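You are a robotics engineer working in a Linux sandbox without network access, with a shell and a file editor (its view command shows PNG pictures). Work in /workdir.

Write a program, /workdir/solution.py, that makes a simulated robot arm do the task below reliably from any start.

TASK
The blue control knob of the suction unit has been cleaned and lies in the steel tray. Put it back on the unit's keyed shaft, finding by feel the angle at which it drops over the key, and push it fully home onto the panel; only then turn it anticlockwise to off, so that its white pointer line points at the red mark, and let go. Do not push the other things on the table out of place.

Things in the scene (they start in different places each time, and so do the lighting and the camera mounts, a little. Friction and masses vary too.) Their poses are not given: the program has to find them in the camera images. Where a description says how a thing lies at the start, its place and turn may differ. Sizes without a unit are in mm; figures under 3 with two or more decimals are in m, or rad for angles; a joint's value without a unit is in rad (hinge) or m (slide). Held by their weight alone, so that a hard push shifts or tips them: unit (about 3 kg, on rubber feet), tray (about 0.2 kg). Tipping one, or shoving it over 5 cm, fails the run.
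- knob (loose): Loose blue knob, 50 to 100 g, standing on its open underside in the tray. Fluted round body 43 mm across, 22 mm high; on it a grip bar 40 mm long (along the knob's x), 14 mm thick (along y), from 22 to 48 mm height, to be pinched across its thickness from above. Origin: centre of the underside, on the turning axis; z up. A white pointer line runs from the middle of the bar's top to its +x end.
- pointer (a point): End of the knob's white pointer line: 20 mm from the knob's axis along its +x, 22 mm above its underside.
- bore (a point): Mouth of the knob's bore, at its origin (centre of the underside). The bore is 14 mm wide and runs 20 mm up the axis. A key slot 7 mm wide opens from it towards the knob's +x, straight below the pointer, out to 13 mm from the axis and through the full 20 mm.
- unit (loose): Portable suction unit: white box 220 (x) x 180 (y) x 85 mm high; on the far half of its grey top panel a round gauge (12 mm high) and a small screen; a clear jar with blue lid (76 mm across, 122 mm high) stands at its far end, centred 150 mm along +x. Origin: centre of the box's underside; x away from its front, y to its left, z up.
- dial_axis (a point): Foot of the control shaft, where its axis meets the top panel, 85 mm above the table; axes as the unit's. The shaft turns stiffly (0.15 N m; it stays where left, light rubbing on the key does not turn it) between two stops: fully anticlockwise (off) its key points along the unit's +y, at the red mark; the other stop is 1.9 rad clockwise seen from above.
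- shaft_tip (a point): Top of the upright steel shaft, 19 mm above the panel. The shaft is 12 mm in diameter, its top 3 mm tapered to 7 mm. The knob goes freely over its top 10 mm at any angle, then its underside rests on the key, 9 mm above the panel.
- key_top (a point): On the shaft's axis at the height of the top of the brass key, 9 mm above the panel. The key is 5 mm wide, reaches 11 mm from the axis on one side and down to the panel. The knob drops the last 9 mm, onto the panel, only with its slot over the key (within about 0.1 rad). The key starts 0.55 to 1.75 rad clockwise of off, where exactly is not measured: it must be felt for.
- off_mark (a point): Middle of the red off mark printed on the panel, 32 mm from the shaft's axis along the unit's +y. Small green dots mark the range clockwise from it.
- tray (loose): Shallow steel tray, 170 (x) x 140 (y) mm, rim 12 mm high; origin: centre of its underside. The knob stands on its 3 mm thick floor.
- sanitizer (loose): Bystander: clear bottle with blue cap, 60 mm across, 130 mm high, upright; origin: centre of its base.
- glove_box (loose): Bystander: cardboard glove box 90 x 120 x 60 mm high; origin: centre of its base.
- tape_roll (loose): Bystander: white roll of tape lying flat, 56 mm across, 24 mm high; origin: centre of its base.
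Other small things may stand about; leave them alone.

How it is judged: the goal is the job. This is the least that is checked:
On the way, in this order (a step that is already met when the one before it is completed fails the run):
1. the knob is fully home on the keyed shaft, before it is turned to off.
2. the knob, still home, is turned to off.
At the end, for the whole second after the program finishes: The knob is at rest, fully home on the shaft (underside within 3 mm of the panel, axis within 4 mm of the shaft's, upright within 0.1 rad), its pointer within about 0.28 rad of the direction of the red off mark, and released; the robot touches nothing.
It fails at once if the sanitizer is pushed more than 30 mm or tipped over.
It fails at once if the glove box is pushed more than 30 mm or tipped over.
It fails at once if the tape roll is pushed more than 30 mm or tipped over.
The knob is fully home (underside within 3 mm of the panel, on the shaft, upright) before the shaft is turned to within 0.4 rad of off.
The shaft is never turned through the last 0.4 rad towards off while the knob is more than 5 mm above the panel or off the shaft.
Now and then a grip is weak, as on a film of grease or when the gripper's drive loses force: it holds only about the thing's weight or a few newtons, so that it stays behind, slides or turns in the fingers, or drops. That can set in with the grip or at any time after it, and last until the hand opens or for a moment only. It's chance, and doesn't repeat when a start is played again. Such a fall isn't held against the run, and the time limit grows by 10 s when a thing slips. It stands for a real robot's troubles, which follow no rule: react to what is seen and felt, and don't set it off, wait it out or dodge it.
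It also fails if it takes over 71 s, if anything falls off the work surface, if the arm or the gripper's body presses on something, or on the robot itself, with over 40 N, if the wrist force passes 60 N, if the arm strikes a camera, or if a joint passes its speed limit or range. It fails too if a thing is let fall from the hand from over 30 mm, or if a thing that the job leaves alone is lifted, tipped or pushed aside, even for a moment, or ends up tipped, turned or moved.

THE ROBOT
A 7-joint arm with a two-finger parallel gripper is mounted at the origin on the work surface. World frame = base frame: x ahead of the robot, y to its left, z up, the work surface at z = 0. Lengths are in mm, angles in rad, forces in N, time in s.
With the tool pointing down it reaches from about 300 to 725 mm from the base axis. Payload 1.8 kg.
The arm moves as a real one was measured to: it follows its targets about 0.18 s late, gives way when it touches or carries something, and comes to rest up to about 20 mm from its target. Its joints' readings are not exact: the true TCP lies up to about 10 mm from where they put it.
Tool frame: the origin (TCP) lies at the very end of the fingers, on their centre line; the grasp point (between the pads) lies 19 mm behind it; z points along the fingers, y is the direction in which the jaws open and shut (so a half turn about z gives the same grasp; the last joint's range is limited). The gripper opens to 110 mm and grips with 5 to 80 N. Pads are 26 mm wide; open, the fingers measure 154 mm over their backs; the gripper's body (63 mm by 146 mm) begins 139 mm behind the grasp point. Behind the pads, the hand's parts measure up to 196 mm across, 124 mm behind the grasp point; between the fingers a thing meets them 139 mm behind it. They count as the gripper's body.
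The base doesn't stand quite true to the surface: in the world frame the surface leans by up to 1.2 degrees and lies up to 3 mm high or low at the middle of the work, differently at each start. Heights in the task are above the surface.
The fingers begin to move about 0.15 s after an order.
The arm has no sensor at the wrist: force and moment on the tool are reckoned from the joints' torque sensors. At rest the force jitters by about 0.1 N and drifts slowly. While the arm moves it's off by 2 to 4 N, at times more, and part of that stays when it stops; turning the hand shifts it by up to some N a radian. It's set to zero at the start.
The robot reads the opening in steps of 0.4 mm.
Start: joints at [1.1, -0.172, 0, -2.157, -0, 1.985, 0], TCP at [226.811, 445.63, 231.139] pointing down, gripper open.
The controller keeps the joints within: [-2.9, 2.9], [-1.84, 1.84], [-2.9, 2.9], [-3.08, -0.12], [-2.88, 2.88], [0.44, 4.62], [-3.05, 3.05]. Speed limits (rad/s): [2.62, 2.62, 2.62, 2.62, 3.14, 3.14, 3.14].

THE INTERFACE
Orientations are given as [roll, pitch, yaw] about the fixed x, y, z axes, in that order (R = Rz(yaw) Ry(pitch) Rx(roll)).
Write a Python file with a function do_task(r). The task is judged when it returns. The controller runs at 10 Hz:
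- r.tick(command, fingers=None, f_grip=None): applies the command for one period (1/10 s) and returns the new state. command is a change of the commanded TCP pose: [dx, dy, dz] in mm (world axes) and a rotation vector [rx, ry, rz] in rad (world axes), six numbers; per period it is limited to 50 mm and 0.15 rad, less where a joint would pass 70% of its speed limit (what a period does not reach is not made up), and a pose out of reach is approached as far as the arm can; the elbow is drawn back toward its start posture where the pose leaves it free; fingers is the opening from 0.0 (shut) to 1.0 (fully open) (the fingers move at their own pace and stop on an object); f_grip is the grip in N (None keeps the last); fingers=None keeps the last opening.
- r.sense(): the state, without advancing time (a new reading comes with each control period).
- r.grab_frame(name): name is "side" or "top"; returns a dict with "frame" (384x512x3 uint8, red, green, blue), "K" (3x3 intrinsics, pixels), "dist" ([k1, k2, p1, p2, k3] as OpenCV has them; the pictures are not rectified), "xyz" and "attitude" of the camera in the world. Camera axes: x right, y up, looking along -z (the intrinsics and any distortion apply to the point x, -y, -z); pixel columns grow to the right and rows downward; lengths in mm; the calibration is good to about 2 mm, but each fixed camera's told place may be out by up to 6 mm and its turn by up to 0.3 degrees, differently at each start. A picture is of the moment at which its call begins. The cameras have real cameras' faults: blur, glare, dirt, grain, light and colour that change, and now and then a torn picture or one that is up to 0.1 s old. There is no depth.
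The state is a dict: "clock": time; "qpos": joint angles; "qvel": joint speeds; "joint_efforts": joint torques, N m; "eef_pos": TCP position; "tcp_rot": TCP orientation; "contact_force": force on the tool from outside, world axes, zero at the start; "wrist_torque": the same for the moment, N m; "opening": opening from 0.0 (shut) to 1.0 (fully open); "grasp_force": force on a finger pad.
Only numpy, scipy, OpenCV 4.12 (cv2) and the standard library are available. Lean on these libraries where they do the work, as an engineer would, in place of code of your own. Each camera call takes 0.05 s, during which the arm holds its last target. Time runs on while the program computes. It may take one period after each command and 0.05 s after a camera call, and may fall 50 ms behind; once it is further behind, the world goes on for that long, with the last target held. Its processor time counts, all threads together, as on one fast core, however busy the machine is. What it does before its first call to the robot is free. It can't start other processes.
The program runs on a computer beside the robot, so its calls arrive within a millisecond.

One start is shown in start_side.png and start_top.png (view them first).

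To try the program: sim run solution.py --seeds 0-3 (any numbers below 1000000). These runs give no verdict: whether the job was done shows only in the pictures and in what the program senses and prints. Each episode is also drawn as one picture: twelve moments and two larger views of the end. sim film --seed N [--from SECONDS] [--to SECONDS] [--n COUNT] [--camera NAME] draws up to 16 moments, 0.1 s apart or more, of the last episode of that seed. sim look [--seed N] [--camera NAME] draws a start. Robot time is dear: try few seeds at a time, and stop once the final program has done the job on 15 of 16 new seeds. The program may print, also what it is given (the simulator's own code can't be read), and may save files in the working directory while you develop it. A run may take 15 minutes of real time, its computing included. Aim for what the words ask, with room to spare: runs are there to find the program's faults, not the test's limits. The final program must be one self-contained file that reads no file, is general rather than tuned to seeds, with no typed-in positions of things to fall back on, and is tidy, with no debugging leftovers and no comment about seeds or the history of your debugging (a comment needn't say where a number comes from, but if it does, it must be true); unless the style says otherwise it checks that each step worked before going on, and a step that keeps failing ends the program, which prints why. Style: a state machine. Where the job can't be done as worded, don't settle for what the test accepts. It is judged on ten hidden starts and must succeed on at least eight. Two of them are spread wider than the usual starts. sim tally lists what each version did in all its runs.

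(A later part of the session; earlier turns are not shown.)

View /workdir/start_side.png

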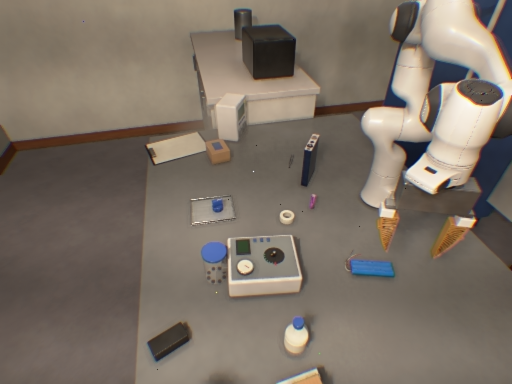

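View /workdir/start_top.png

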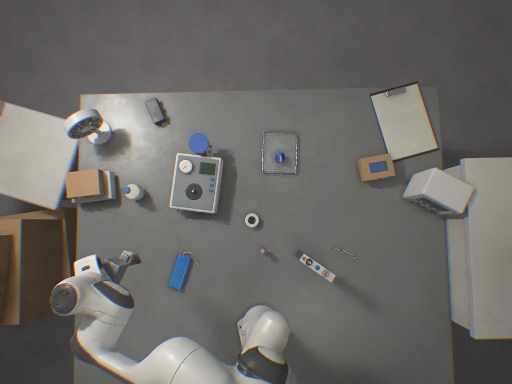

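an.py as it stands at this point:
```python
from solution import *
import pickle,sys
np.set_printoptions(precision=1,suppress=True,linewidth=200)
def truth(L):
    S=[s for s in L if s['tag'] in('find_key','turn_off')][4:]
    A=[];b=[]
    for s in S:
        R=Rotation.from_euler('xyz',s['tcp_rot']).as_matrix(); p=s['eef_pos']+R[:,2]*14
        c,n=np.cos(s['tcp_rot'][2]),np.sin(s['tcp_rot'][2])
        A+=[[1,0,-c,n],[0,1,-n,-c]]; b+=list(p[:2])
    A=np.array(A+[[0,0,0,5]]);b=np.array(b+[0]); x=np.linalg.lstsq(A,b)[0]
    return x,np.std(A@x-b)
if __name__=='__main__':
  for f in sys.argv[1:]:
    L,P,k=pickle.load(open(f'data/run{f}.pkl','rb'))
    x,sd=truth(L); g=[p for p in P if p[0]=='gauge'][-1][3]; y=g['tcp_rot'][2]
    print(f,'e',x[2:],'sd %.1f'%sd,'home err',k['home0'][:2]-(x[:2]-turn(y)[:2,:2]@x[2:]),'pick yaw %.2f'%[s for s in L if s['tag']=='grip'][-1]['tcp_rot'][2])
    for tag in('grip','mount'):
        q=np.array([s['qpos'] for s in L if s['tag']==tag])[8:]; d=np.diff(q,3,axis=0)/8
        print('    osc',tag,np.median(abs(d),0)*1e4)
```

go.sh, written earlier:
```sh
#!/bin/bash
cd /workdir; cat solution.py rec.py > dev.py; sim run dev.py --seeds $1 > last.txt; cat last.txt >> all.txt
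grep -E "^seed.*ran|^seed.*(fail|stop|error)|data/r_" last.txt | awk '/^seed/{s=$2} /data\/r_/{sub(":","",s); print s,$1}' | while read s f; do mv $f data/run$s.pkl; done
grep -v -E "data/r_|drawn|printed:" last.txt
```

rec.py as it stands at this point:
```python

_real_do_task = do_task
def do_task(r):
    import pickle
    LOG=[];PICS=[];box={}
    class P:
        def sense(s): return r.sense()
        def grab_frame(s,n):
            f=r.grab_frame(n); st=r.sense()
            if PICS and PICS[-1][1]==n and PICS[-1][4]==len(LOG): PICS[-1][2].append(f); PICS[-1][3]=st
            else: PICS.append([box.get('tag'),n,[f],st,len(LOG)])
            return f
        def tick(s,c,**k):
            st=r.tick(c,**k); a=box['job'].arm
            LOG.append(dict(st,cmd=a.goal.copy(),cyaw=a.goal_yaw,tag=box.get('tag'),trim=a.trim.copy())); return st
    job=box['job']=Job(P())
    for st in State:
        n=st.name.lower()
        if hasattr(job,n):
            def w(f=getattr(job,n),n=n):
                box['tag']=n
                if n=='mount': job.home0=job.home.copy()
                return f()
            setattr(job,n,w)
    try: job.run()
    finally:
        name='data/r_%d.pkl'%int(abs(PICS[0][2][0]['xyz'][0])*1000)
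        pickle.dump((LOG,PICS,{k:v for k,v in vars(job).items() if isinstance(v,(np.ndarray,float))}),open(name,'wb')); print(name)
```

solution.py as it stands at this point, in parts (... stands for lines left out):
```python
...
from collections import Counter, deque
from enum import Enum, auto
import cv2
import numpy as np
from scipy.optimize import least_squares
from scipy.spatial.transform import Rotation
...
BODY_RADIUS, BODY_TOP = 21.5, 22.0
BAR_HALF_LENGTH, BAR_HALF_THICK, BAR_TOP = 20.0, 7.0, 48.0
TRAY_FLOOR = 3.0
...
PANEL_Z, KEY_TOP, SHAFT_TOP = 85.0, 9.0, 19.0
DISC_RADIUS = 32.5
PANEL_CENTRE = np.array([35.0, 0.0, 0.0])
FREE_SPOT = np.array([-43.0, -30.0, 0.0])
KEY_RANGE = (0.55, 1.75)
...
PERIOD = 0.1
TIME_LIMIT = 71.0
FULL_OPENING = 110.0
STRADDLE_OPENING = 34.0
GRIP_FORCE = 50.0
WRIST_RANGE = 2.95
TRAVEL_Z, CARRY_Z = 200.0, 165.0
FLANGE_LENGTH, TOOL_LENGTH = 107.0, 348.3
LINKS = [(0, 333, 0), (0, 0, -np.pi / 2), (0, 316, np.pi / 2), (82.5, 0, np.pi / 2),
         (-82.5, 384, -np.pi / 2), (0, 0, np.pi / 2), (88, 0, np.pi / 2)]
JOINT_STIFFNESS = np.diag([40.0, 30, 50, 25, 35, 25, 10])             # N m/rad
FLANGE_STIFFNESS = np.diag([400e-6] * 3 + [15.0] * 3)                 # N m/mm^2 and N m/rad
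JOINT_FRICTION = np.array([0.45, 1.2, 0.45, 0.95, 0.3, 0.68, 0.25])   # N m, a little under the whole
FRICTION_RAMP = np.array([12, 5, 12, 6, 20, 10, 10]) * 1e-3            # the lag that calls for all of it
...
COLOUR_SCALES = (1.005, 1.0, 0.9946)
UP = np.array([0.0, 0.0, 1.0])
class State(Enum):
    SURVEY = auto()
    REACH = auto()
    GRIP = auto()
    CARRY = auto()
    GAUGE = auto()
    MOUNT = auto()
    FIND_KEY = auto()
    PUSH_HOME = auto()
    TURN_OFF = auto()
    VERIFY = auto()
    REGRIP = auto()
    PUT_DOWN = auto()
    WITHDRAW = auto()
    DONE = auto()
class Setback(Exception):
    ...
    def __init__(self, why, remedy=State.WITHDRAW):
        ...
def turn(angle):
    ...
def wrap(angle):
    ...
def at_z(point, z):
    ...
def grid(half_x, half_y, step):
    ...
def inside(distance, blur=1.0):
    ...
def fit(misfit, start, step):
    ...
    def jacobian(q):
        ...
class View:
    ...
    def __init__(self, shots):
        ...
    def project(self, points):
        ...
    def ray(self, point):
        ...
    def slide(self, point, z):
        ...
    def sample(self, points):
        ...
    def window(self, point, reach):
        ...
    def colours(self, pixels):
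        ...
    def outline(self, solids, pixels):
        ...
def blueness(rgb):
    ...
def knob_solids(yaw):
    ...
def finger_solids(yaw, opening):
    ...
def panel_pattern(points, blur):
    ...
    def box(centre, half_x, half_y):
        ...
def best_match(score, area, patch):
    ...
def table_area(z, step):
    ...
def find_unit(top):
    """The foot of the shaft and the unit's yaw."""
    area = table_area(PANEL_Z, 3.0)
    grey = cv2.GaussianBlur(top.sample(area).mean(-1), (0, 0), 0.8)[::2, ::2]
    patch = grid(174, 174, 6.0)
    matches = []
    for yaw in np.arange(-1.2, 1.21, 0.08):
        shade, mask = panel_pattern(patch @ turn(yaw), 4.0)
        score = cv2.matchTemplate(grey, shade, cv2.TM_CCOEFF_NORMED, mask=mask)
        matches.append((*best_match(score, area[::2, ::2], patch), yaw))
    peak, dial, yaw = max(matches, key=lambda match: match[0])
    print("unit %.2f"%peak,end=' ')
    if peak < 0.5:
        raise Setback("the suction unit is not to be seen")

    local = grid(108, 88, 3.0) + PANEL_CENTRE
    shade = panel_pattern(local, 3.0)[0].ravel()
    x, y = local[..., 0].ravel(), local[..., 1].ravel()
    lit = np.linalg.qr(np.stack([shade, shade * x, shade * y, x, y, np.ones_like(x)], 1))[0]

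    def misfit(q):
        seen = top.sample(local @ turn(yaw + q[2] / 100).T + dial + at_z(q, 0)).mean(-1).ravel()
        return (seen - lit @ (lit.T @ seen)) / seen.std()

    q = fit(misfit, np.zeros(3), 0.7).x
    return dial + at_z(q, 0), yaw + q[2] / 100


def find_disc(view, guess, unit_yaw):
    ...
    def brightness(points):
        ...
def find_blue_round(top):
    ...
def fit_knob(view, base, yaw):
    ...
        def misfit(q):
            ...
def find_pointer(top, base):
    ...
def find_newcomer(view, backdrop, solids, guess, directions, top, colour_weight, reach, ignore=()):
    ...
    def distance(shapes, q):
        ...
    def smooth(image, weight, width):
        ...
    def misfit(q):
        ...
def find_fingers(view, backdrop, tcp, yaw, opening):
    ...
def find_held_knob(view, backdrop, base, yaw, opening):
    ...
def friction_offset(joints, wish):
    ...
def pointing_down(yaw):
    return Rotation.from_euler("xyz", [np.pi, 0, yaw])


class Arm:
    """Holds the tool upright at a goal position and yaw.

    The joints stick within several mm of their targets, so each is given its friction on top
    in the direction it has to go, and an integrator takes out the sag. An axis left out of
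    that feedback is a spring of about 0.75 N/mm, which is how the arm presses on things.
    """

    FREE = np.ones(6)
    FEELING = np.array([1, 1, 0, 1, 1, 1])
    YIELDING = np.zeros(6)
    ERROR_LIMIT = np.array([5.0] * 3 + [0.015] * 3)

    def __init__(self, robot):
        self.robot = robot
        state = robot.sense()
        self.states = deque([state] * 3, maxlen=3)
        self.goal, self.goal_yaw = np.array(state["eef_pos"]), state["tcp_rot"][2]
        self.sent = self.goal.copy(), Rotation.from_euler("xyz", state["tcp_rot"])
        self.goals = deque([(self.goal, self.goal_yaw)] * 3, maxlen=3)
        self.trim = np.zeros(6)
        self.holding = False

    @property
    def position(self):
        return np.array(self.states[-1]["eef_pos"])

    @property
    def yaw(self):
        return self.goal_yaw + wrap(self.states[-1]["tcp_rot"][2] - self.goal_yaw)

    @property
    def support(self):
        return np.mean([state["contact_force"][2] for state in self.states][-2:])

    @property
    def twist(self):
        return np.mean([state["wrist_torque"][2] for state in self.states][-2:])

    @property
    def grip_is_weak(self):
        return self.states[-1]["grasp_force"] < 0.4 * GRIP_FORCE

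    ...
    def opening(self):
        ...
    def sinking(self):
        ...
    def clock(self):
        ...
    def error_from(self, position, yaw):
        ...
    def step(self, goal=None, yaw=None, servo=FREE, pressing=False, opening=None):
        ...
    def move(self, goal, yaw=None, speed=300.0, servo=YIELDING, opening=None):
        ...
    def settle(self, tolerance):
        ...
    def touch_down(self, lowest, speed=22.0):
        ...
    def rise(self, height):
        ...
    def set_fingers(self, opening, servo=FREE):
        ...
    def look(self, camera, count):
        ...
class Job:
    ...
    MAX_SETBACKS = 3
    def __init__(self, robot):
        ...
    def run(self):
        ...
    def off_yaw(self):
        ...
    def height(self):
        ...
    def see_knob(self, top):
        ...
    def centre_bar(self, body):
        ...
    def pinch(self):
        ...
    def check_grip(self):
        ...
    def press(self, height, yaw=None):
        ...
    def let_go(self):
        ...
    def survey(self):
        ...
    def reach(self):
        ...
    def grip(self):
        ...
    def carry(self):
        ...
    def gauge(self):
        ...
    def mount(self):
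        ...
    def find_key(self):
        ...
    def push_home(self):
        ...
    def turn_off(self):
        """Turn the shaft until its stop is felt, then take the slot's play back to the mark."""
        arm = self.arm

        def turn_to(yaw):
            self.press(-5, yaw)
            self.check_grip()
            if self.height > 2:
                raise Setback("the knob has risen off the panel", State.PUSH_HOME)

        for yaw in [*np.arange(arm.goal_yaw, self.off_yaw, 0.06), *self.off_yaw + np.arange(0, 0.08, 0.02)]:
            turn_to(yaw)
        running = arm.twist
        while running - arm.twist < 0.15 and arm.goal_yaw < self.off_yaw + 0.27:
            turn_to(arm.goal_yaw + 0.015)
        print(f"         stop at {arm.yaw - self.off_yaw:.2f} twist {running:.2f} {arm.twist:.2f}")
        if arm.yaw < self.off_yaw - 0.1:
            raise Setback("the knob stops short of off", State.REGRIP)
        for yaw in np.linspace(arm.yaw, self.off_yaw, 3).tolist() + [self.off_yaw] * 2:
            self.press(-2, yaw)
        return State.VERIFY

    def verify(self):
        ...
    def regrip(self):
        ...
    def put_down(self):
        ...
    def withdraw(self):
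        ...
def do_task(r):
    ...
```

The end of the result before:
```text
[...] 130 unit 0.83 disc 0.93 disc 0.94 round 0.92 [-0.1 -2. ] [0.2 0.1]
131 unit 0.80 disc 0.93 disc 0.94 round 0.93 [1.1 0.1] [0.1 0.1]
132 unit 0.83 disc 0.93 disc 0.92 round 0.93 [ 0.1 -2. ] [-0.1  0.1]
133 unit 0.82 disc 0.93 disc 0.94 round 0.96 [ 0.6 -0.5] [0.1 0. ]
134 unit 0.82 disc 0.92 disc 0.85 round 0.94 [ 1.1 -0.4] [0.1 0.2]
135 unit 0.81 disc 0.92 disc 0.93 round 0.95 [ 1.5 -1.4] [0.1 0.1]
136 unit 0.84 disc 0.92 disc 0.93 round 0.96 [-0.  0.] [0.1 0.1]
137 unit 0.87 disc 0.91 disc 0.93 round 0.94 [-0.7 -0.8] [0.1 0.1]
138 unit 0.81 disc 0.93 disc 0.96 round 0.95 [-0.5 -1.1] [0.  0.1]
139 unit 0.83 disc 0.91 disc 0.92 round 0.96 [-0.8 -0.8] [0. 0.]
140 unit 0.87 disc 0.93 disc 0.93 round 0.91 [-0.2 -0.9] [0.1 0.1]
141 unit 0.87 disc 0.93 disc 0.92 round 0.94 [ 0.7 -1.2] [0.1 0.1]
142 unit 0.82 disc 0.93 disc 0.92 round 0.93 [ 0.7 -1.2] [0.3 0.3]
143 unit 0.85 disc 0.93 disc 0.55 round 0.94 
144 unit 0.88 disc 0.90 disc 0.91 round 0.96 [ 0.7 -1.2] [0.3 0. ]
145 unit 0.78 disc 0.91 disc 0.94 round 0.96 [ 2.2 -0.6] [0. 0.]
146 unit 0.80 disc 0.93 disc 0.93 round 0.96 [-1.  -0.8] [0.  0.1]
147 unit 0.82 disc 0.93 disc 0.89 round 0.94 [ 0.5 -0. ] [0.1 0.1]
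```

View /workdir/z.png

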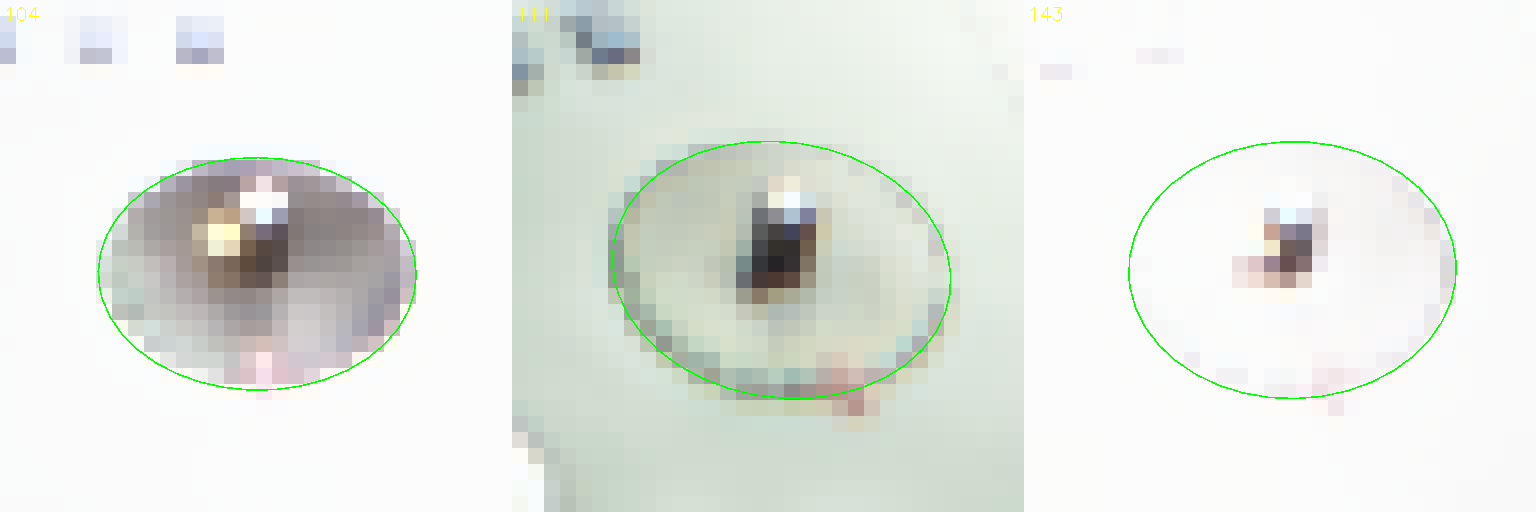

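```bash
cd /workdir; sed -i '/print("disc %/d; /print("unit %/d; /print("round %/d; s/if peak < 0.5:/if peak < 0.4:/' solution.py; sed -i "s/int(abs(PICS\[0\]\[2\]\[0\]\['xyz'\]\[0\])\*1000)/int(abs(PICS[0][2][0]['xyz'][0])*1e6)/" rec.py; ./go.sh 16,104,111,124,134,143 | grep -v -E "dial \[|REACH$|GRIP$|GAUGE$|CARRY$|TURN_OFF$"; python3 an.py 16 104 111 124 134 143 | grep -v osc
```

```text
seed 16: ran (31.31 s, 0.81 s of it while the program computed)
  peaks (forces smoothed over 0.04 s; joint_speed as a share of its limit): {'wrist_N': 10.44, 'joint_speed': 0.58}
      0.0 s  SURVEY
             knob [514.  244.5   3. ] yaw 2.59 fit 0.92 pointer 52
             side knob [521.2 245.6   3. ] fit 0.75
             side error [-3.5 -4.4  4.7] fit 0.73
             touched 29.1, expected 25.0
             base [-40.7 -22.3   0. ] blue 0.30 home [ 673.  -130.2  111.5]
     14.5 s  MOUNT
             height 10.1
     18.0 s  FIND_KEY
             height 9.3 xy [ 0.9 -0.3  9.3]
     21.0 s  PUSH_HOME
             key 1.16
             height 1.0 xy [ 2.1 -3.1  1. ]
             stop at 0.23 twist -0.12 -0.28
     26.0 s  VERIFY
             knob [ 662.4 -135.8   85. ] yaw 1.52 fit 0.95 pointer 68
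             pointer error 0.04 at [ 0.4 -2.4  0. ]
    The knob is home and turned to off.
seed 104: ran (31.92 s, 0.82 s of it while the program computed)
  peaks (forces smoothed over 0.04 s; joint_speed as a share of its limit): {'wrist_N': 12.58, 'joint_speed': 0.33}
      0.0 s  SURVEY
             knob [661.3 -68.4   3. ] yaw 1.49 fit 0.95 pointer 59
             side knob [664.  -69.8   3. ] fit 0.72
             side error [-11.1   2.9  -2.4] fit 0.76
             touched 26.7, expected 25.0
             base [-46.2 -38.    0. ] blue 0.22 home [575.7 171.6 108.5]
     14.9 s  MOUNT
             height 10.1
     18.6 s  FIND_KEY
             height 9.7 xy [-1.3 -1.9  9.7]
     22.0 s  PUSH_HOME
             key 1.30
             height 0.9 xy [ 1.1 -6.7  0.9]
             stop at 0.23 twist -0.22 -0.20
     27.3 s  VERIFY
             knob [557.4 168.8  85. ] yaw 1.36 fit 0.93 pointer 68
             pointer error 0.01 at [0.1 0.1 0. ]
    The knob is home and turned to off.
seed 111: ran (31.02 s, 0.82 s of it while the program computed)
  peaks (forces smoothed over 0.04 s; joint_speed as a share of its limit): {'wrist_N': 11.33, 'joint_speed': 0.42}
      0.0 s  SURVEY
             knob [ 543.6 -265.5    3. ] yaw 0.44 fit 0.92 pointer 62
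             side knob [ 550.  -264.1    3. ] fit 0.90
             side error [ 2.6  2.7 -4.7] fit 0.60
             touched 32.3, expected 25.0
             base [-46.4 -32.3   0. ] blue 0.16 home [473.7 229.8 107.8]
     16.3 s  MOUNT
             height 10.1
     19.9 s  FIND_KEY
             height 9.4 xy [ 0.6 -0.1  9.4]
     22.1 s  PUSH_HOME
             key 0.88
             height 0.8 xy [0.9 1.1 0.8]
             stop at 0.23 twist -0.17 -0.17
     26.7 s  VERIFY
             knob [466.3 224.7  85. ] yaw 1.70 fit 0.94 pointer 67
             pointer error 0.03 at [-1.5  0.3  0. ]
    The knob is home and turned to off.
seed 124: ran (30.43 s, 0.73 s of it while the program computed)
  peaks (forces smoothed over 0.04 s; joint_speed as a share of its limit): {'wrist_N': 11.01, 'joint_speed': 0.57}
      0.0 s  SURVEY
             knob [674.4 122.9   3. ] yaw 2.85 fit 0.90 pointer 74
             side knob [654.9 127.9   3. ] fit 0.66
             side error [-12.    6.8  -5. ] fit 0.78
             touched 26.2, expected 25.0
             base [-37.5 -21.    0. ] blue 0.15 home [ 587.1 -204.7  104.2]
     15.1 s  MOUNT
             height 10.7
     18.6 s  FIND_KEY
             height 9.3 xy [1.2 0.5 9.3]
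     20.6 s  PUSH_HOME
             key 0.81
             height 0.5 xy [3.7 0.4 0.5]
             stop at 0.23 twist -0.01 0.13
     25.1 s  VERIFY
             knob [ 594.4 -202.    85. ] yaw 1.80 fit 0.91 pointer 78
             pointer error 0.08 at [ 0.8 -2.6  0. ]
    The knob is home and turned to off.
seed 134: ran (32.12 s, 0.72 s of it while the program computed)
  peaks (forces smoothed over 0.04 s; joint_speed as a share of its limit): {'wrist_N': 13.07, 'joint_speed': 0.53}
      0.0 s  SURVEY
             knob [630.5 206.7   3. ] yaw -1.54 fit 0.92 pointer 54
             side knob [631.2 211.    3. ] fit 0.66
             side error [-6.8  4.7 -3. ] fit 0.76
             touched 27.9, expected 25.0
             base [-37.5 -19.4   0. ] blue 0.09 home [ 467.9 -287.9  103.1]
     16.6 s  MOUNT
             height 11.0
     20.2 s  FIND_KEY
             height 9.5 xy [2.5 2.7 9.5]
     22.2 s  PUSH_HOME
             key 0.81
             height 0.7 xy [5.2 2.6 0.7]
             stop at 0.23 twist -0.02 -0.02
     26.7 s  VERIFY
             knob [ 463.2 -286.8   85. ] yaw 1.76 fit 0.92 pointer 65
             pointer error 0.03 at [ 0.7 -1.5  0. ]
    The knob is home and turned to off.
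seed 143: ran (34.73 s, 0.82 s of it while the program computed)
  peaks (forces smoothed over 0.04 s; joint_speed as a share of its limit): {'wrist_N': 11.02, 'joint_speed': 0.37}
      0.0 s  SURVEY
             knob [602.9 -76.8   3. ] yaw -2.71 fit 0.93 pointer 70
             side knob [604.6 -79.1   3. ] fit 0.69
             side error [-2.7  2.  -2. ] fit 0.79
             touched 27.1, expected 25.0
             base [-47.4 -34.5   0. ] blue 0.10 home [614.3 186.8 109.7]
     18.2 s  MOUNT
             height 11.0
     21.8 s  FIND_KEY
             height 10.5 xy [ 1.  -0.8 10.5]
     25.0 s  PUSH_HOME
             key 1.23
             height 2.4 xy [ 2.5 -1.5  2.4]
             stop at 0.23 twist -0.16 -0.11
     30.1 s  VERIFY
             knob [607.  189.4  85. ] yaw 1.67 fit 0.93 pointer 56
             pointer error 0.01 at [-0.2 -0.4  0. ]
    The knob is home and turned to off.
6 run
16 e [-3.3  0.4] sd 0.4 home err [-1.4  0.3] pick yaw 2.59
104 e [-3.8  0.5] sd 0.5 home err [-0.1  3.1] pick yaw 1.50
111 e [2.9 0.2] sd 0.4 home err [-1.9 -0.7] pick yaw 0.45
124 e [-2.6  0.5] sd 0.8 home err [-2.4 -2.1] pick yaw 2.85
134 e [-3.3  0.4] sd 0.7 home err [-3.8 -4.1] pick yaw -1.54
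143 e [-2.1  0.5] sd 0.4 home err [-1.6 -0.4] pick yaw -2.71
```

```bash
cd /workdir; python3 - <<'E'
import pickle,numpy as np
for f in (16,111,134):
    L,P,k=pickle.load(open(f'data/run{f}.pkl','rb')); off=k['unit_yaw']+np.pi/2; print(f)
    for s in [s for s in L if s['tag'] in('turn_off','push_home')]:
        y=s['tcp_rot'][2]-off
        if f==16 or y>-.1: print('%.3f lag %.3f Mz %.2f t7 %.2f op %.1f gf %.1f'%(y,s['cyaw']-s['tcp_rot'][2],s['wrist_torque'][2],s['joint_efforts'][6],s['opening']*110,s['grasp_force']),s['contact_force'].round(1))
E
```

```text
16
-1.193 lag 0.033 Mz -0.38 t7 -0.16 op 11.6 gf 50.0 [-3.3  0.9  1.3]
-1.190 lag 0.065 Mz -0.46 t7 -0.97 op 11.6 gf 50.0 [-5.7  2.5  8.5]
-1.168 lag 0.043 Mz -0.40 t7 -0.76 op 11.6 gf 50.0 [-5.3  1.8 10.3]
-1.159 lag -0.001 Mz -0.38 t7 -0.62 op 11.6 gf 50.0 [-5.1  1.7  9.9]
-1.161 lag -0.034 Mz -0.35 t7 0.19 op 11.6 gf 50.0 [-5.1  1.7 10.1]
-1.176 lag -0.018 Mz -0.24 t7 0.14 op 11.6 gf 50.0 [-4.6  1.7  9.9]
-1.184 lag -0.010 Mz -0.30 t7 0.16 op 11.6 gf 50.0 [-4.8  2.1  9.4]
-1.185 lag 0.050 Mz -0.32 t7 -0.24 op 11.6 gf 50.0 [-4.1  2.1  6.7]
-1.175 lag 0.101 Mz -0.47 t7 -0.98 op 11.6 gf 50.0 [-4.5  1.4  6.9]
-1.137 lag 0.123 Mz -0.59 t7 -1.05 op 11.9 gf 50.0 [-4.9  0.9  6.5]
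-1.089 lag 0.134 Mz -0.57 t7 -1.00 op 11.9 gf 50.0 [-4.5  0.7  6. ]
-1.034 lag 0.140 Mz -0.47 t7 -0.90 op 11.9 gf 50.0 [-4.   1.1  6.3]
-0.976 lag 0.142 Mz -0.51 t7 -0.96 op 11.9 gf 50.0 [-5.1  0.3  6.3]
-0.917 lag 0.143 Mz -0.48 t7 -0.93 op 11.9 gf 50.0 [-5.5  0.   5.8]
-0.857 lag 0.143 Mz -0.51 t7 -0.95 op 11.9 gf 50.0 [-6.8 -0.6  5.7]
-0.798 lag 0.143 Mz -0.49 t7 -0.92 op 11.9 gf 50.0 [-7.4  0.6  6.6]
-0.738 lag 0.143 Mz -0.44 t7 -0.89 op 11.9 gf 50.0 [-8.3  1.5  7.4]
-0.678 lag 0.144 Mz -0.34 t7 -0.79 op 11.9 gf 50.0 [-7.6  2.1  7. ]
-0.618 lag 0.144 Mz -0.33 t7 -0.78 op 11.9 gf 50.0 [-7.6  2.1  6.9]
-0.558 lag 0.144 Mz -0.38 t7 -0.82 op 11.9 gf 50.0 [-8.1  2.   7.7]
-0.498 lag 0.144 Mz -0.32 t7 -0.77 op 11.9 gf 50.0 [-7.3  1.   8.7]
-0.438 lag 0.144 Mz -0.24 t7 -0.69 op 11.9 gf 50.0 [-6.9  1.6  8.1]
-0.378 lag 0.144 Mz -0.19 t7 -0.64 op 11.9 gf 50.0 [-6.1  0.5  8.1]
-0.319 lag 0.144 Mz -0.19 t7 -0.64 op 11.9 gf 50.0 [-6.2  0.9  6.8]
-0.259 lag 0.144 Mz -0.15 t7 -0.62 op 11.9 gf 50.0 [-5.7  0.5  8.3]
-0.199 lag 0.144 Mz -0.24 t7 -0.69 op 11.9 gf 50.0 [-6.3  0.1  7.4]
-0.139 lag 0.139 Mz -0.10 t7 -0.55 op 11.9 gf 50.0 [-5.3  0.7  8.1]
-0.082 lag 0.102 Mz -0.17 t7 -0.55 op 11.9 gf 50.0 [-6.3  1.1  9.2]
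-0.042 lag 0.082 Mz -0.12 t7 -0.55 op 11.9 gf 50.0 [-5.6  0.9  8. ]
-0.014 lag 0.074 Mz -0.13 t7 -0.59 op 11.9 gf 50.0 [-5.8  1.1  7.2]
0.009 lag 0.066 Mz -0.23 t7 -0.67 op 11.9 gf 50.0 [-6.1  0.5  8. ]
0.028 lag 0.062 Mz -0.23 t7 -0.73 op 11.9 gf 50.0 [-5.7  0.1  8.7]
0.045 lag 0.060 Mz -0.24 t7 -0.71 op 11.9 gf 50.0 [-5.4  0.1  8.5]
0.061 lag 0.059 Mz -0.23 t7 -0.71 op 11.9 gf 50.0 [-5.6  0.2  8.1]
0.076 lag 0.059 Mz -0.16 t7 -0.64 op 11.9 gf 50.0 [-5.6  1.   7.6]
0.091 lag 0.059 Mz -0.22 t7 -0.70 op 11.9 gf 50.0 [-6.   0.9  7.2]
0.107 lag 0.058 Mz -0.20 t7 -0.69 op 11.9 gf 50.0 [-5.8  1.   7.8]
0.122 lag 0.058 Mz -0.06 t7 -0.53 op 11.9 gf 50.0 [-4.6  1.7  7.5]
0.137 lag 0.058 Mz -0.06 t7 -0.54 op 11.9 gf 50.0 [-4.8  1.6  7.8]
0.152 lag 0.058 Mz -0.16 t7 -0.59 op 11.9 gf 50.0 [-5.   1.2  7.2]
0.167 lag 0.058 Mz -0.25 t7 -0.72 op 11.9 gf 50.0 [-5.7  0.7  7.5]
0.183 lag 0.057 Mz -0.20 t7 -0.68 op 11.9 gf 50.0 [-5.   0.7  8. ]
0.198 lag 0.057 Mz -0.20 t7 -0.67 op 11.9 gf 50.0 [-4.6  0.6  7.8]
0.213 lag 0.057 Mz -0.28 t7 -0.74 op 11.9 gf 50.0 [-5.3  0.4  7.8]
0.228 lag 0.057 Mz -0.28 t7 -0.75 op 11.9 gf 50.0 [-5.9  0.4  8.3]
0.242 lag -0.014 Mz -0.12 t7 -0.39 op 11.9 gf 50.0 [-4.4  0.9  6.9]
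0.234 lag -0.120 Mz -0.12 t7 0.54 op 11.6 gf 50.0 [-4.1  1.4  5.8]
0.177 lag -0.177 Mz 0.03 t7 0.54 op 11.6 gf 50.0 [-2.6  1.1  6.2]
0.089 lag -0.089 Mz 0.08 t7 0.30 op 11.6 gf 50.0 [-0.2  1.   3.4]
0.039 lag -0.039 Mz 0.12 t7 0.46 op 11.6 gf 50.0 [0.  1.1 4.4]
111
-0.094 lag 0.094 Mz -0.18 t7 -0.52 op 11.9 gf 50.0 [-0.3  0.2  2.7]
-0.053 lag 0.073 Mz -0.19 t7 -0.57 op 11.9 gf 50.0 [-0.5  0.3  2.8]
-0.026 lag 0.066 Mz -0.16 t7 -0.59 op 11.9 gf 50.0 [0.1 0.2 2.8]
-0.003 lag 0.063 Mz -0.18 t7 -0.63 op 11.9 gf 50.0 [-0.4 -0.3  2.3]
0.018 lag 0.057 Mz -0.17 t7 -0.60 op 11.9 gf 50.0 [-0.2  0.3  1.4]
0.036 lag 0.054 Mz -0.17 t7 -0.61 op 11.9 gf 50.0 [0.1 0.2 1.5]
0.052 lag 0.053 Mz -0.18 t7 -0.62 op 11.9 gf 50.0 [-0.1  0.9  1.1]
0.068 lag 0.052 Mz -0.15 t7 -0.59 op 11.9 gf 50.0 [0.3 1.1 1.8]
0.083 lag 0.052 Mz -0.15 t7 -0.58 op 11.9 gf 50.0 [0.6 1.2 2.6]
0.098 lag 0.052 Mz -0.17 t7 -0.62 op 11.9 gf 50.0 [-0.2  0.9  2.5]
0.113 lag 0.052 Mz -0.19 t7 -0.63 op 11.9 gf 50.0 [-0.2 -0.1  2. ]
0.128 lag 0.052 Mz -0.17 t7 -0.62 op 11.9 gf 50.0 [-0.1  0.7  2.3]
0.143 lag 0.052 Mz -0.16 t7 -0.60 op 11.9 gf 50.0 [0.4 1.3 1.7]
0.158 lag 0.052 Mz -0.15 t7 -0.62 op 11.9 gf 50.0 [-0.2  1.4  2.8]
0.173 lag 0.052 Mz -0.16 t7 -0.60 op 11.9 gf 50.0 [0.2 1.4 3. ]
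0.188 lag 0.052 Mz -0.14 t7 -0.59 op 11.9 gf 50.0 [-0.6  1.8  3.3]
0.203 lag 0.052 Mz -0.17 t7 -0.62 op 11.9 gf 50.0 [-1.2  1.5  2.3]
0.218 lag 0.052 Mz -0.17 t7 -0.60 op 11.9 gf 50.0 [-0.9  1.5  1.3]
0.233 lag 0.052 Mz -0.18 t7 -0.61 op 11.9 gf 50.0 [-0.9  1.2  2.6]
0.247 lag -0.014 Mz -0.18 t7 -0.45 op 11.9 gf 50.0 [-1.2  1.2  2.1]
0.241 lag -0.124 Mz -0.09 t7 0.57 op 11.9 gf 50.0 [-1.2  1.   2.2]
0.183 lag -0.183 Mz 0.02 t7 0.54 op 11.6 gf 50.0 [-3.9 -0.5  6.6]
0.093 lag -0.093 Mz 0.07 t7 0.26 op 11.6 gf 50.0 [-4.  -1.6  7.1]
0.042 lag -0.042 Mz 0.08 t7 0.42 op 11.6 gf 50.0 [-5.3 -0.9  8.3]
134
-0.086 lag 0.086 Mz -0.05 t7 -0.42 op 11.6 gf 50.0 [-4.7  2.6  8.8]
-0.050 lag 0.070 Mz -0.02 t7 -0.48 op 11.6 gf 50.0 [-4.3  3.1  9.4]
-0.026 lag 0.066 Mz -0.02 t7 -0.51 op 11.6 gf 50.0 [-4.7  3.9  9. ]
-0.005 lag 0.065 Mz -0.02 t7 -0.49 op 11.6 gf 50.0 [-4.9  4.1  9.5]
0.016 lag 0.059 Mz -0.01 t7 -0.49 op 11.6 gf 50.0 [-4.5  3.5  9.2]
0.034 lag 0.056 Mz -0.03 t7 -0.50 op 11.6 gf 50.0 [-4.1  3.1  9. ]
0.050 lag 0.055 Mz -0.01 t7 -0.50 op 11.6 gf 50.0 [-4.4  3.6  9. ]
0.066 lag 0.054 Mz 0.00 t7 -0.49 op 11.6 gf 50.0 [-3.6  3.3  9.6]
0.081 lag 0.054 Mz -0.02 t7 -0.49 op 11.6 gf 50.0 [-4.4  3.8  9.3]
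0.096 lag 0.054 Mz -0.03 t7 -0.51 op 11.6 gf 50.0 [-4.   2.8  9.3]
0.111 lag 0.054 Mz -0.05 t7 -0.54 op 11.6 gf 50.0 [-3.8  2.4  9.3]
0.126 lag 0.054 Mz -0.04 t7 -0.53 op 11.6 gf 50.0 [-4.2  2.9  9.7]
0.141 lag 0.054 Mz -0.03 t7 -0.50 op 11.6 gf 50.0 [-4.6  3.5 10. ]
0.156 lag 0.054 Mz 0.02 t7 -0.47 op 11.6 gf 50.0 [-4.   3.7  9.9]
0.171 lag 0.054 Mz 0.01 t7 -0.48 op 11.6 gf 50.0 [-4.1  4.   9.1]
0.186 lag 0.054 Mz 0.01 t7 -0.47 op 11.6 gf 50.0 [-4.4  4.   9.6]
0.201 lag 0.054 Mz -0.00 t7 -0.51 op 11.6 gf 50.0 [-4.5  4.  10.2]
0.216 lag 0.054 Mz 0.00 t7 -0.48 op 11.6 gf 50.0 [-4.6  4.1 10.1]
0.231 lag 0.054 Mz -0.03 t7 -0.52 op 11.6 gf 50.0 [-4.4  3.5  9.6]
0.245 lag -0.014 Mz -0.07 t7 -0.39 op 11.6 gf 50.0 [-4.4  2.4  8.8]
0.238 lag -0.122 Mz 0.00 t7 0.64 op 11.6 gf 50.0 [-4.2  2.3  7.6]
0.181 lag -0.181 Mz 0.14 t7 0.65 op 11.6 gf 50.0 [-1.   0.5  5.1]
0.091 lag -0.091 Mz 0.14 t7 0.32 op 11.6 gf 50.0 [1.6 0.8 4.3]
0.040 lag -0.040 Mz 0.16 t7 0.50 op 11.6 gf 50.0 [1.7 1.5 4.5]
```

```bash
cd /workdir; python3 - <<'E'
exec(open('ed.py').read())
between('''        for yaw in [*np.arange(arm.goal_yaw, self.off_yaw, 0.06)''','''        return State.VERIFY''','''        for yaw in [*np.arange(arm.goal_yaw, self.off_yaw, 0.06), *self.off_yaw + np.arange(0, 0.11, 0.02)]:
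            turn_to(yaw)
        least_lag = np.inf
        while arm.goal_yaw - arm.yaw < least_lag + 0.012:
            if arm.yaw > self.off_yaw + 0.5:
                raise Setback("the shaft's stop is not to be felt")
            least_lag = min(least_lag, arm.goal_yaw - arm.yaw)
            turn_to(arm.goal_yaw + 0.02)
        print(f"         stop at {arm.yaw - self.off_yaw:.2f}")
        if arm.yaw < self.off_yaw - 0.1:
            raise Setback("the knob stops short of off", State.REGRIP)
        for yaw in [*np.linspace(arm.yaw, self.off_yaw, 5), self.off_yaw, self.off_yaw]:
            self.press(-2, yaw)
''')
between('''    @property
    def twist''','''    @property
    def grip_is_weak''','')
done()
E
./go.sh 19-20 | grep -v -E "dial \[|REACH$|GRIP$|GAUGE$|CARRY$|TURN_OFF$"; cat > tt.py <<'E'
import pickle,numpy as np,sys
for f in sys.argv[1:]:
    L,P,k=pickle.load(open(f'data/run{f}.pkl','rb')); off=k['unit_yaw']+np.pi/2; print(f)
    for s in [s for s in L if s['tag'] in('turn_off',)]:
        y=s['tcp_rot'][2]-off
        if y>0: print('%.3f lag %.3f Mz %.2f t7 %.2f op %.1f gf %.1f'%(y,s['cyaw']-s['tcp_rot'][2],s['wrist_torque'][2],s['joint_efforts'][6],s['opening']*110,s['grasp_force']),s['contact_force'].round(1),s['eef_pos'].round(1))
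E
python3 tt.py 19 20
```

```text
seed 19: ran (36.27 s, 0.77 s of it while the program computed)
  peaks (forces smoothed over 0.04 s; joint_speed as a share of its limit): {'wrist_N': 11.24, 'joint_speed': 0.49}
      0.0 s  SURVEY
             knob [557.6 295.6   3. ] yaw -2.32 fit 0.91 pointer 51
             side knob [558.9 285.1   3. ] fit 0.66
             side error [-0.7  2.8 -1.8] fit 0.74
             touched 31.5, expected 25.0
             base [-43.9 -24.6   0. ] blue 0.18 home [ 606.8 -185.6  105.8]
     17.6 s  MOUNT
             height 10.7
     21.1 s  FIND_KEY
             height 10.4 xy [ 0.3  1.4 10.4]
     24.5 s  PUSH_HOME
             key 1.29
             height 2.1 xy [ 4.7 -1.8  2.1]
             stop at 0.46
     30.9 s  VERIFY
             knob [ 601.7 -177.4   85. ] yaw 1.47 fit 0.94 pointer 65
             pointer error 0.17 at [-0.2 -3.6  0. ]
    The knob is home and turned to off.
seed 20: ran (30.18 s, 0.68 s of it while the program computed)
  peaks (forces smoothed over 0.04 s; joint_speed as a share of its limit): {'wrist_N': 10.86, 'joint_speed': 0.39}
      0.0 s  SURVEY
             knob [694.7  65.5   3. ] yaw 2.05 fit 0.91 pointer 57
             side knob [700.   64.9   3. ] fit 0.88
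             side error [-1.4  2.6 -2.7] fit 0.77
             touched 31.5, expected 25.0
             base [-39.4 -33.5   0. ] blue 0.31 home [ 535.7 -291.1  113. ]
     15.2 s  MOUNT
             height 9.8
     18.8 s  FIND_KEY
             height 9.2 xy [0.1 0.1 9.2]
     19.9 s  PUSH_HOME
             key 0.50
             height 1.0 xy [0.7 0.3 1. ]
             stop at 0.42
     24.7 s  VERIFY
             knob [ 529.7 -291.5   85. ] yaw 1.66 fit 0.91 pointer 36
             pointer error 0.08 at [-1.5 -2.3  0. ]
    The knob is home and turned to off.
2 run
19
0.016 lag 0.064 Mz -0.23 t7 -0.69 op 11.9 gf 50.2 [-5.6  2.6  7.8] [ 607.7 -180.5  107.9]
0.036 lag 0.064 Mz -0.22 t7 -0.67 op 11.9 gf 50.2 [-5.6  2.4  7.3] [ 607.6 -180.4  107.9]
0.056 lag 0.064 Mz -0.26 t7 -0.72 op 11.9 gf 50.2 [-5.8  2.3  6.9] [ 607.4 -180.4  107.9]
0.076 lag 0.064 Mz -0.25 t7 -0.73 op 11.9 gf 50.2 [-6.4  2.1  7. ] [ 607.2 -180.3  107.9]
0.096 lag 0.064 Mz -0.28 t7 -0.74 op 11.9 gf 50.2 [-6.2  2.2  6.3] [ 607.1 -180.3  107.9]
0.117 lag 0.063 Mz -0.21 t7 -0.68 op 11.9 gf 50.2 [-5.8  1.4  7.1] [ 606.9 -180.2  107.8]
0.137 lag 0.063 Mz -0.18 t7 -0.64 op 11.9 gf 50.2 [-5.1  1.3  6.2] [ 606.8 -180.2  107.8]
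0.157 lag 0.063 Mz -0.16 t7 -0.62 op 11.9 gf 50.2 [-4.6  1.5  6.1] [ 606.6 -180.2  107.8]
0.177 lag 0.063 Mz -0.15 t7 -0.62 op 11.9 gf 50.2 [-5.   0.7  6.2] [ 606.4 -180.1  107.8]
0.197 lag 0.063 Mz -0.19 t7 -0.65 op 11.9 gf 50.2 [-5.4  0.6  5.4] [ 606.3 -180.1  107.8]
0.217 lag 0.063 Mz -0.25 t7 -0.70 op 11.9 gf 50.2 [-5.9  1.5  5.5] [ 606.1 -180.   107.8]
0.237 lag 0.063 Mz -0.18 t7 -0.64 op 11.9 gf 50.2 [-5.5  0.1  6. ] [ 606.  -180.   107.8]
0.257 lag 0.063 Mz -0.17 t7 -0.62 op 11.9 gf 50.2 [-4.9  0.6  5.7] [ 605.8 -179.9  107.8]
0.277 lag 0.063 Mz -0.18 t7 -0.65 op 11.9 gf 50.2 [-4.4  0.6  6. ] [ 605.7 -179.9  107.8]
0.296 lag 0.064 Mz -0.22 t7 -0.69 op 11.9 gf 50.2 [-4.   1.   6.2] [ 605.6 -179.9  107.8]
0.314 lag 0.066 Mz -0.20 t7 -0.70 op 11.9 gf 50.2 [-3.9  0.6  5. ] [ 605.4 -179.9  107.8]
0.333 lag 0.067 Mz -0.27 t7 -0.74 op 11.9 gf 50.2 [-4.   0.9  5.3] [ 605.3 -179.9  107.8]
0.352 lag 0.068 Mz -0.33 t7 -0.78 op 11.9 gf 50.2 [-4.2  1.2  5.9] [ 605.2 -180.   107.7]
0.371 lag 0.069 Mz -0.42 t7 -0.88 op 11.9 gf 50.2 [-4.5  1.5  5.6] [ 605.1 -180.1  107.7]
0.389 lag 0.071 Mz -0.41 t7 -0.90 op 11.9 gf 50.3 [-4.8  0.9  6.3] [ 605.  -180.1  107.7]
0.408 lag 0.072 Mz -0.45 t7 -0.93 op 11.9 gf 50.3 [-4.6  1.   5.5] [ 604.9 -180.2  107.7]
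0.427 lag 0.073 Mz -0.49 t7 -0.94 op 11.9 gf 50.3 [-4.7  0.5  6. ] [ 604.8 -180.3  107.7]
0.446 lag 0.074 Mz -0.52 t7 -0.97 op 11.9 gf 50.3 [-4.6  0.5  5.7] [ 604.6 -180.4  107.7]
0.464 lag 0.076 Mz -0.47 t7 -0.94 op 11.9 gf 50.4 [-3.7 -0.   5.7] [ 604.5 -180.4  107.7]
0.481 lag -0.017 Mz -0.54 t7 -0.78 op 11.9 gf 50.4 [-4.1  1.3  4.7] [ 604.4 -180.5  107.7]
0.469 lag -0.121 Mz -0.40 t7 0.21 op 11.9 gf 50.3 [-3.   1.3  3.5] [ 604.4 -180.7  107.7]
0.408 lag -0.176 Mz -0.16 t7 0.34 op 11.9 gf 50.2 [-0.6  1.8  3.3] [ 604.5 -180.6  107.7]
0.319 lag -0.203 Mz -0.11 t7 0.33 op 11.9 gf 50.2 [-0.8  1.5  2.5] [ 605.  -180.5  107.7]
0.216 lag -0.216 Mz 0.00 t7 0.42 op 11.9 gf 50.2 [0.1 1.6 3.3] [ 605.5 -180.6  107.8]
0.109 lag -0.109 Mz -0.04 t7 0.13 op 11.9 gf 50.2 [-1.1  1.4  4.6] [ 606.  -180.3  107.8]
0.052 lag -0.052 Mz 0.01 t7 0.34 op 11.9 gf 50.2 [-0.6  0.4  2.2] [ 606.4 -180.   107.9]
20
0.014 lag 0.066 Mz -0.27 t7 -0.70 op 11.6 gf 50.0 [-2.3 -0.6  3. ] [ 537.4 -290.3  114.2]
0.035 lag 0.065 Mz -0.32 t7 -0.77 op 11.6 gf 50.0 [-2.5 -1.3  2.7] [ 537.4 -290.2  114.2]
0.056 lag 0.064 Mz -0.29 t7 -0.72 op 11.6 gf 50.0 [-2.3 -0.9  3.5] [ 537.5 -290.2  114.1]
0.076 lag 0.064 Mz -0.22 t7 -0.66 op 11.6 gf 50.0 [-2.8 -0.3  2.7] [ 537.5 -290.2  114.1]
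0.096 lag 0.064 Mz -0.17 t7 -0.62 op 11.6 gf 50.0 [-3.1 -0.1  2. ] [ 537.5 -290.2  114.1]
0.116 lag 0.064 Mz -0.28 t7 -0.75 op 11.6 gf 50.0 [-2.6 -1.1  2.5] [ 537.5 -290.1  114.1]
0.136 lag 0.064 Mz -0.24 t7 -0.68 op 11.6 gf 50.0 [-2.2 -0.7  2.2] [ 537.6 -290.1  114.1]
0.156 lag 0.064 Mz -0.19 t7 -0.66 op 11.6 gf 50.0 [-2.3 -0.4  2.8] [ 537.6 -290.1  114.1]
0.176 lag 0.064 Mz -0.23 t7 -0.69 op 11.6 gf 50.0 [-1.8 -1.1  2.6] [ 537.6 -290.1  114.1]
0.196 lag 0.064 Mz -0.29 t7 -0.76 op 11.6 gf 50.0 [-1.8 -1.7  2.3] [ 537.6 -290.   114.1]
0.216 lag 0.064 Mz -0.24 t7 -0.70 op 11.6 gf 50.0 [-1.5 -1.   2.9] [ 537.6 -290.   114.1]
0.236 lag 0.064 Mz -0.25 t7 -0.69 op 11.6 gf 50.0 [-2.  -1.1  2.6] [ 537.7 -290.   114.1]
0.256 lag 0.064 Mz -0.26 t7 -0.71 op 11.6 gf 50.0 [-1.9 -1.2  2. ] [ 537.7 -290.   114.1]
0.276 lag 0.064 Mz -0.30 t7 -0.74 op 11.6 gf 50.0 [-1.9 -1.   2.9] [ 537.7 -289.9  114.1]
0.295 lag 0.065 Mz -0.35 t7 -0.81 op 11.6 gf 50.0 [-2.3 -1.2  2.9] [ 537.8 -289.8  114.1]
0.313 lag 0.067 Mz -0.44 t7 -0.88 op 11.6 gf 50.0 [-2.3 -1.6  2.4] [ 537.8 -289.7  114.1]
0.332 lag 0.068 Mz -0.51 t7 -0.95 op 11.6 gf 50.0 [-2.6 -1.7  2.7] [ 537.9 -289.6  114.1]
0.350 lag 0.070 Mz -0.54 t7 -0.99 op 11.6 gf 50.0 [-2.5 -1.7  2.5] [ 537.9 -289.6  114.1]
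0.368 lag 0.072 Mz -0.48 t7 -0.93 op 11.9 gf 50.0 [-2.3 -1.2  2. ] [ 537.9 -289.6  114.1]
0.387 lag 0.073 Mz -0.59 t7 -1.03 op 11.9 gf 50.1 [-3.  -1.3  2.1] [ 538.  -289.5  114.1]
0.405 lag 0.075 Mz -0.54 t7 -1.04 op 11.9 gf 50.1 [-3.2 -1.2  2. ] [ 538.  -289.5  114.1]
0.423 lag 0.077 Mz -0.64 t7 -1.08 op 11.9 gf 50.1 [-3.  -1.4  2.3] [ 538.  -289.5  114.1]
0.440 lag -0.017 Mz -0.60 t7 -0.82 op 11.9 gf 50.1 [-4.  -1.3  3.1] [ 538.  -289.4  114.1]
0.430 lag -0.112 Mz -0.46 t7 0.18 op 11.9 gf 50.0 [-3.9 -1.1  3.5] [ 538.  -289.4  114.1]
0.370 lag -0.159 Mz -0.34 t7 0.18 op 11.6 gf 50.0 [-3.5 -1.5  1.9] [ 538.  -289.5  114.1]
0.286 lag -0.180 Mz -0.18 t7 0.26 op 11.6 gf 50.0 [-3.8 -0.9  1.1] [ 537.8 -289.8  114. ]
0.191 lag -0.191 Mz 0.00 t7 0.41 op 11.6 gf 50.0 [-4.4  0.8  5.1] [ 537.6 -290.2  114. ]
0.094 lag -0.094 Mz 0.02 t7 0.21 op 11.6 gf 50.0 [-4.5  1.7  5.8] [ 537.4 -290.4  114. ]
0.042 lag -0.042 Mz -0.06 t7 0.27 op 11.6 gf 50.0 [-4.2  0.9  6.9] [ 537.4 -290.5  114.1]
```

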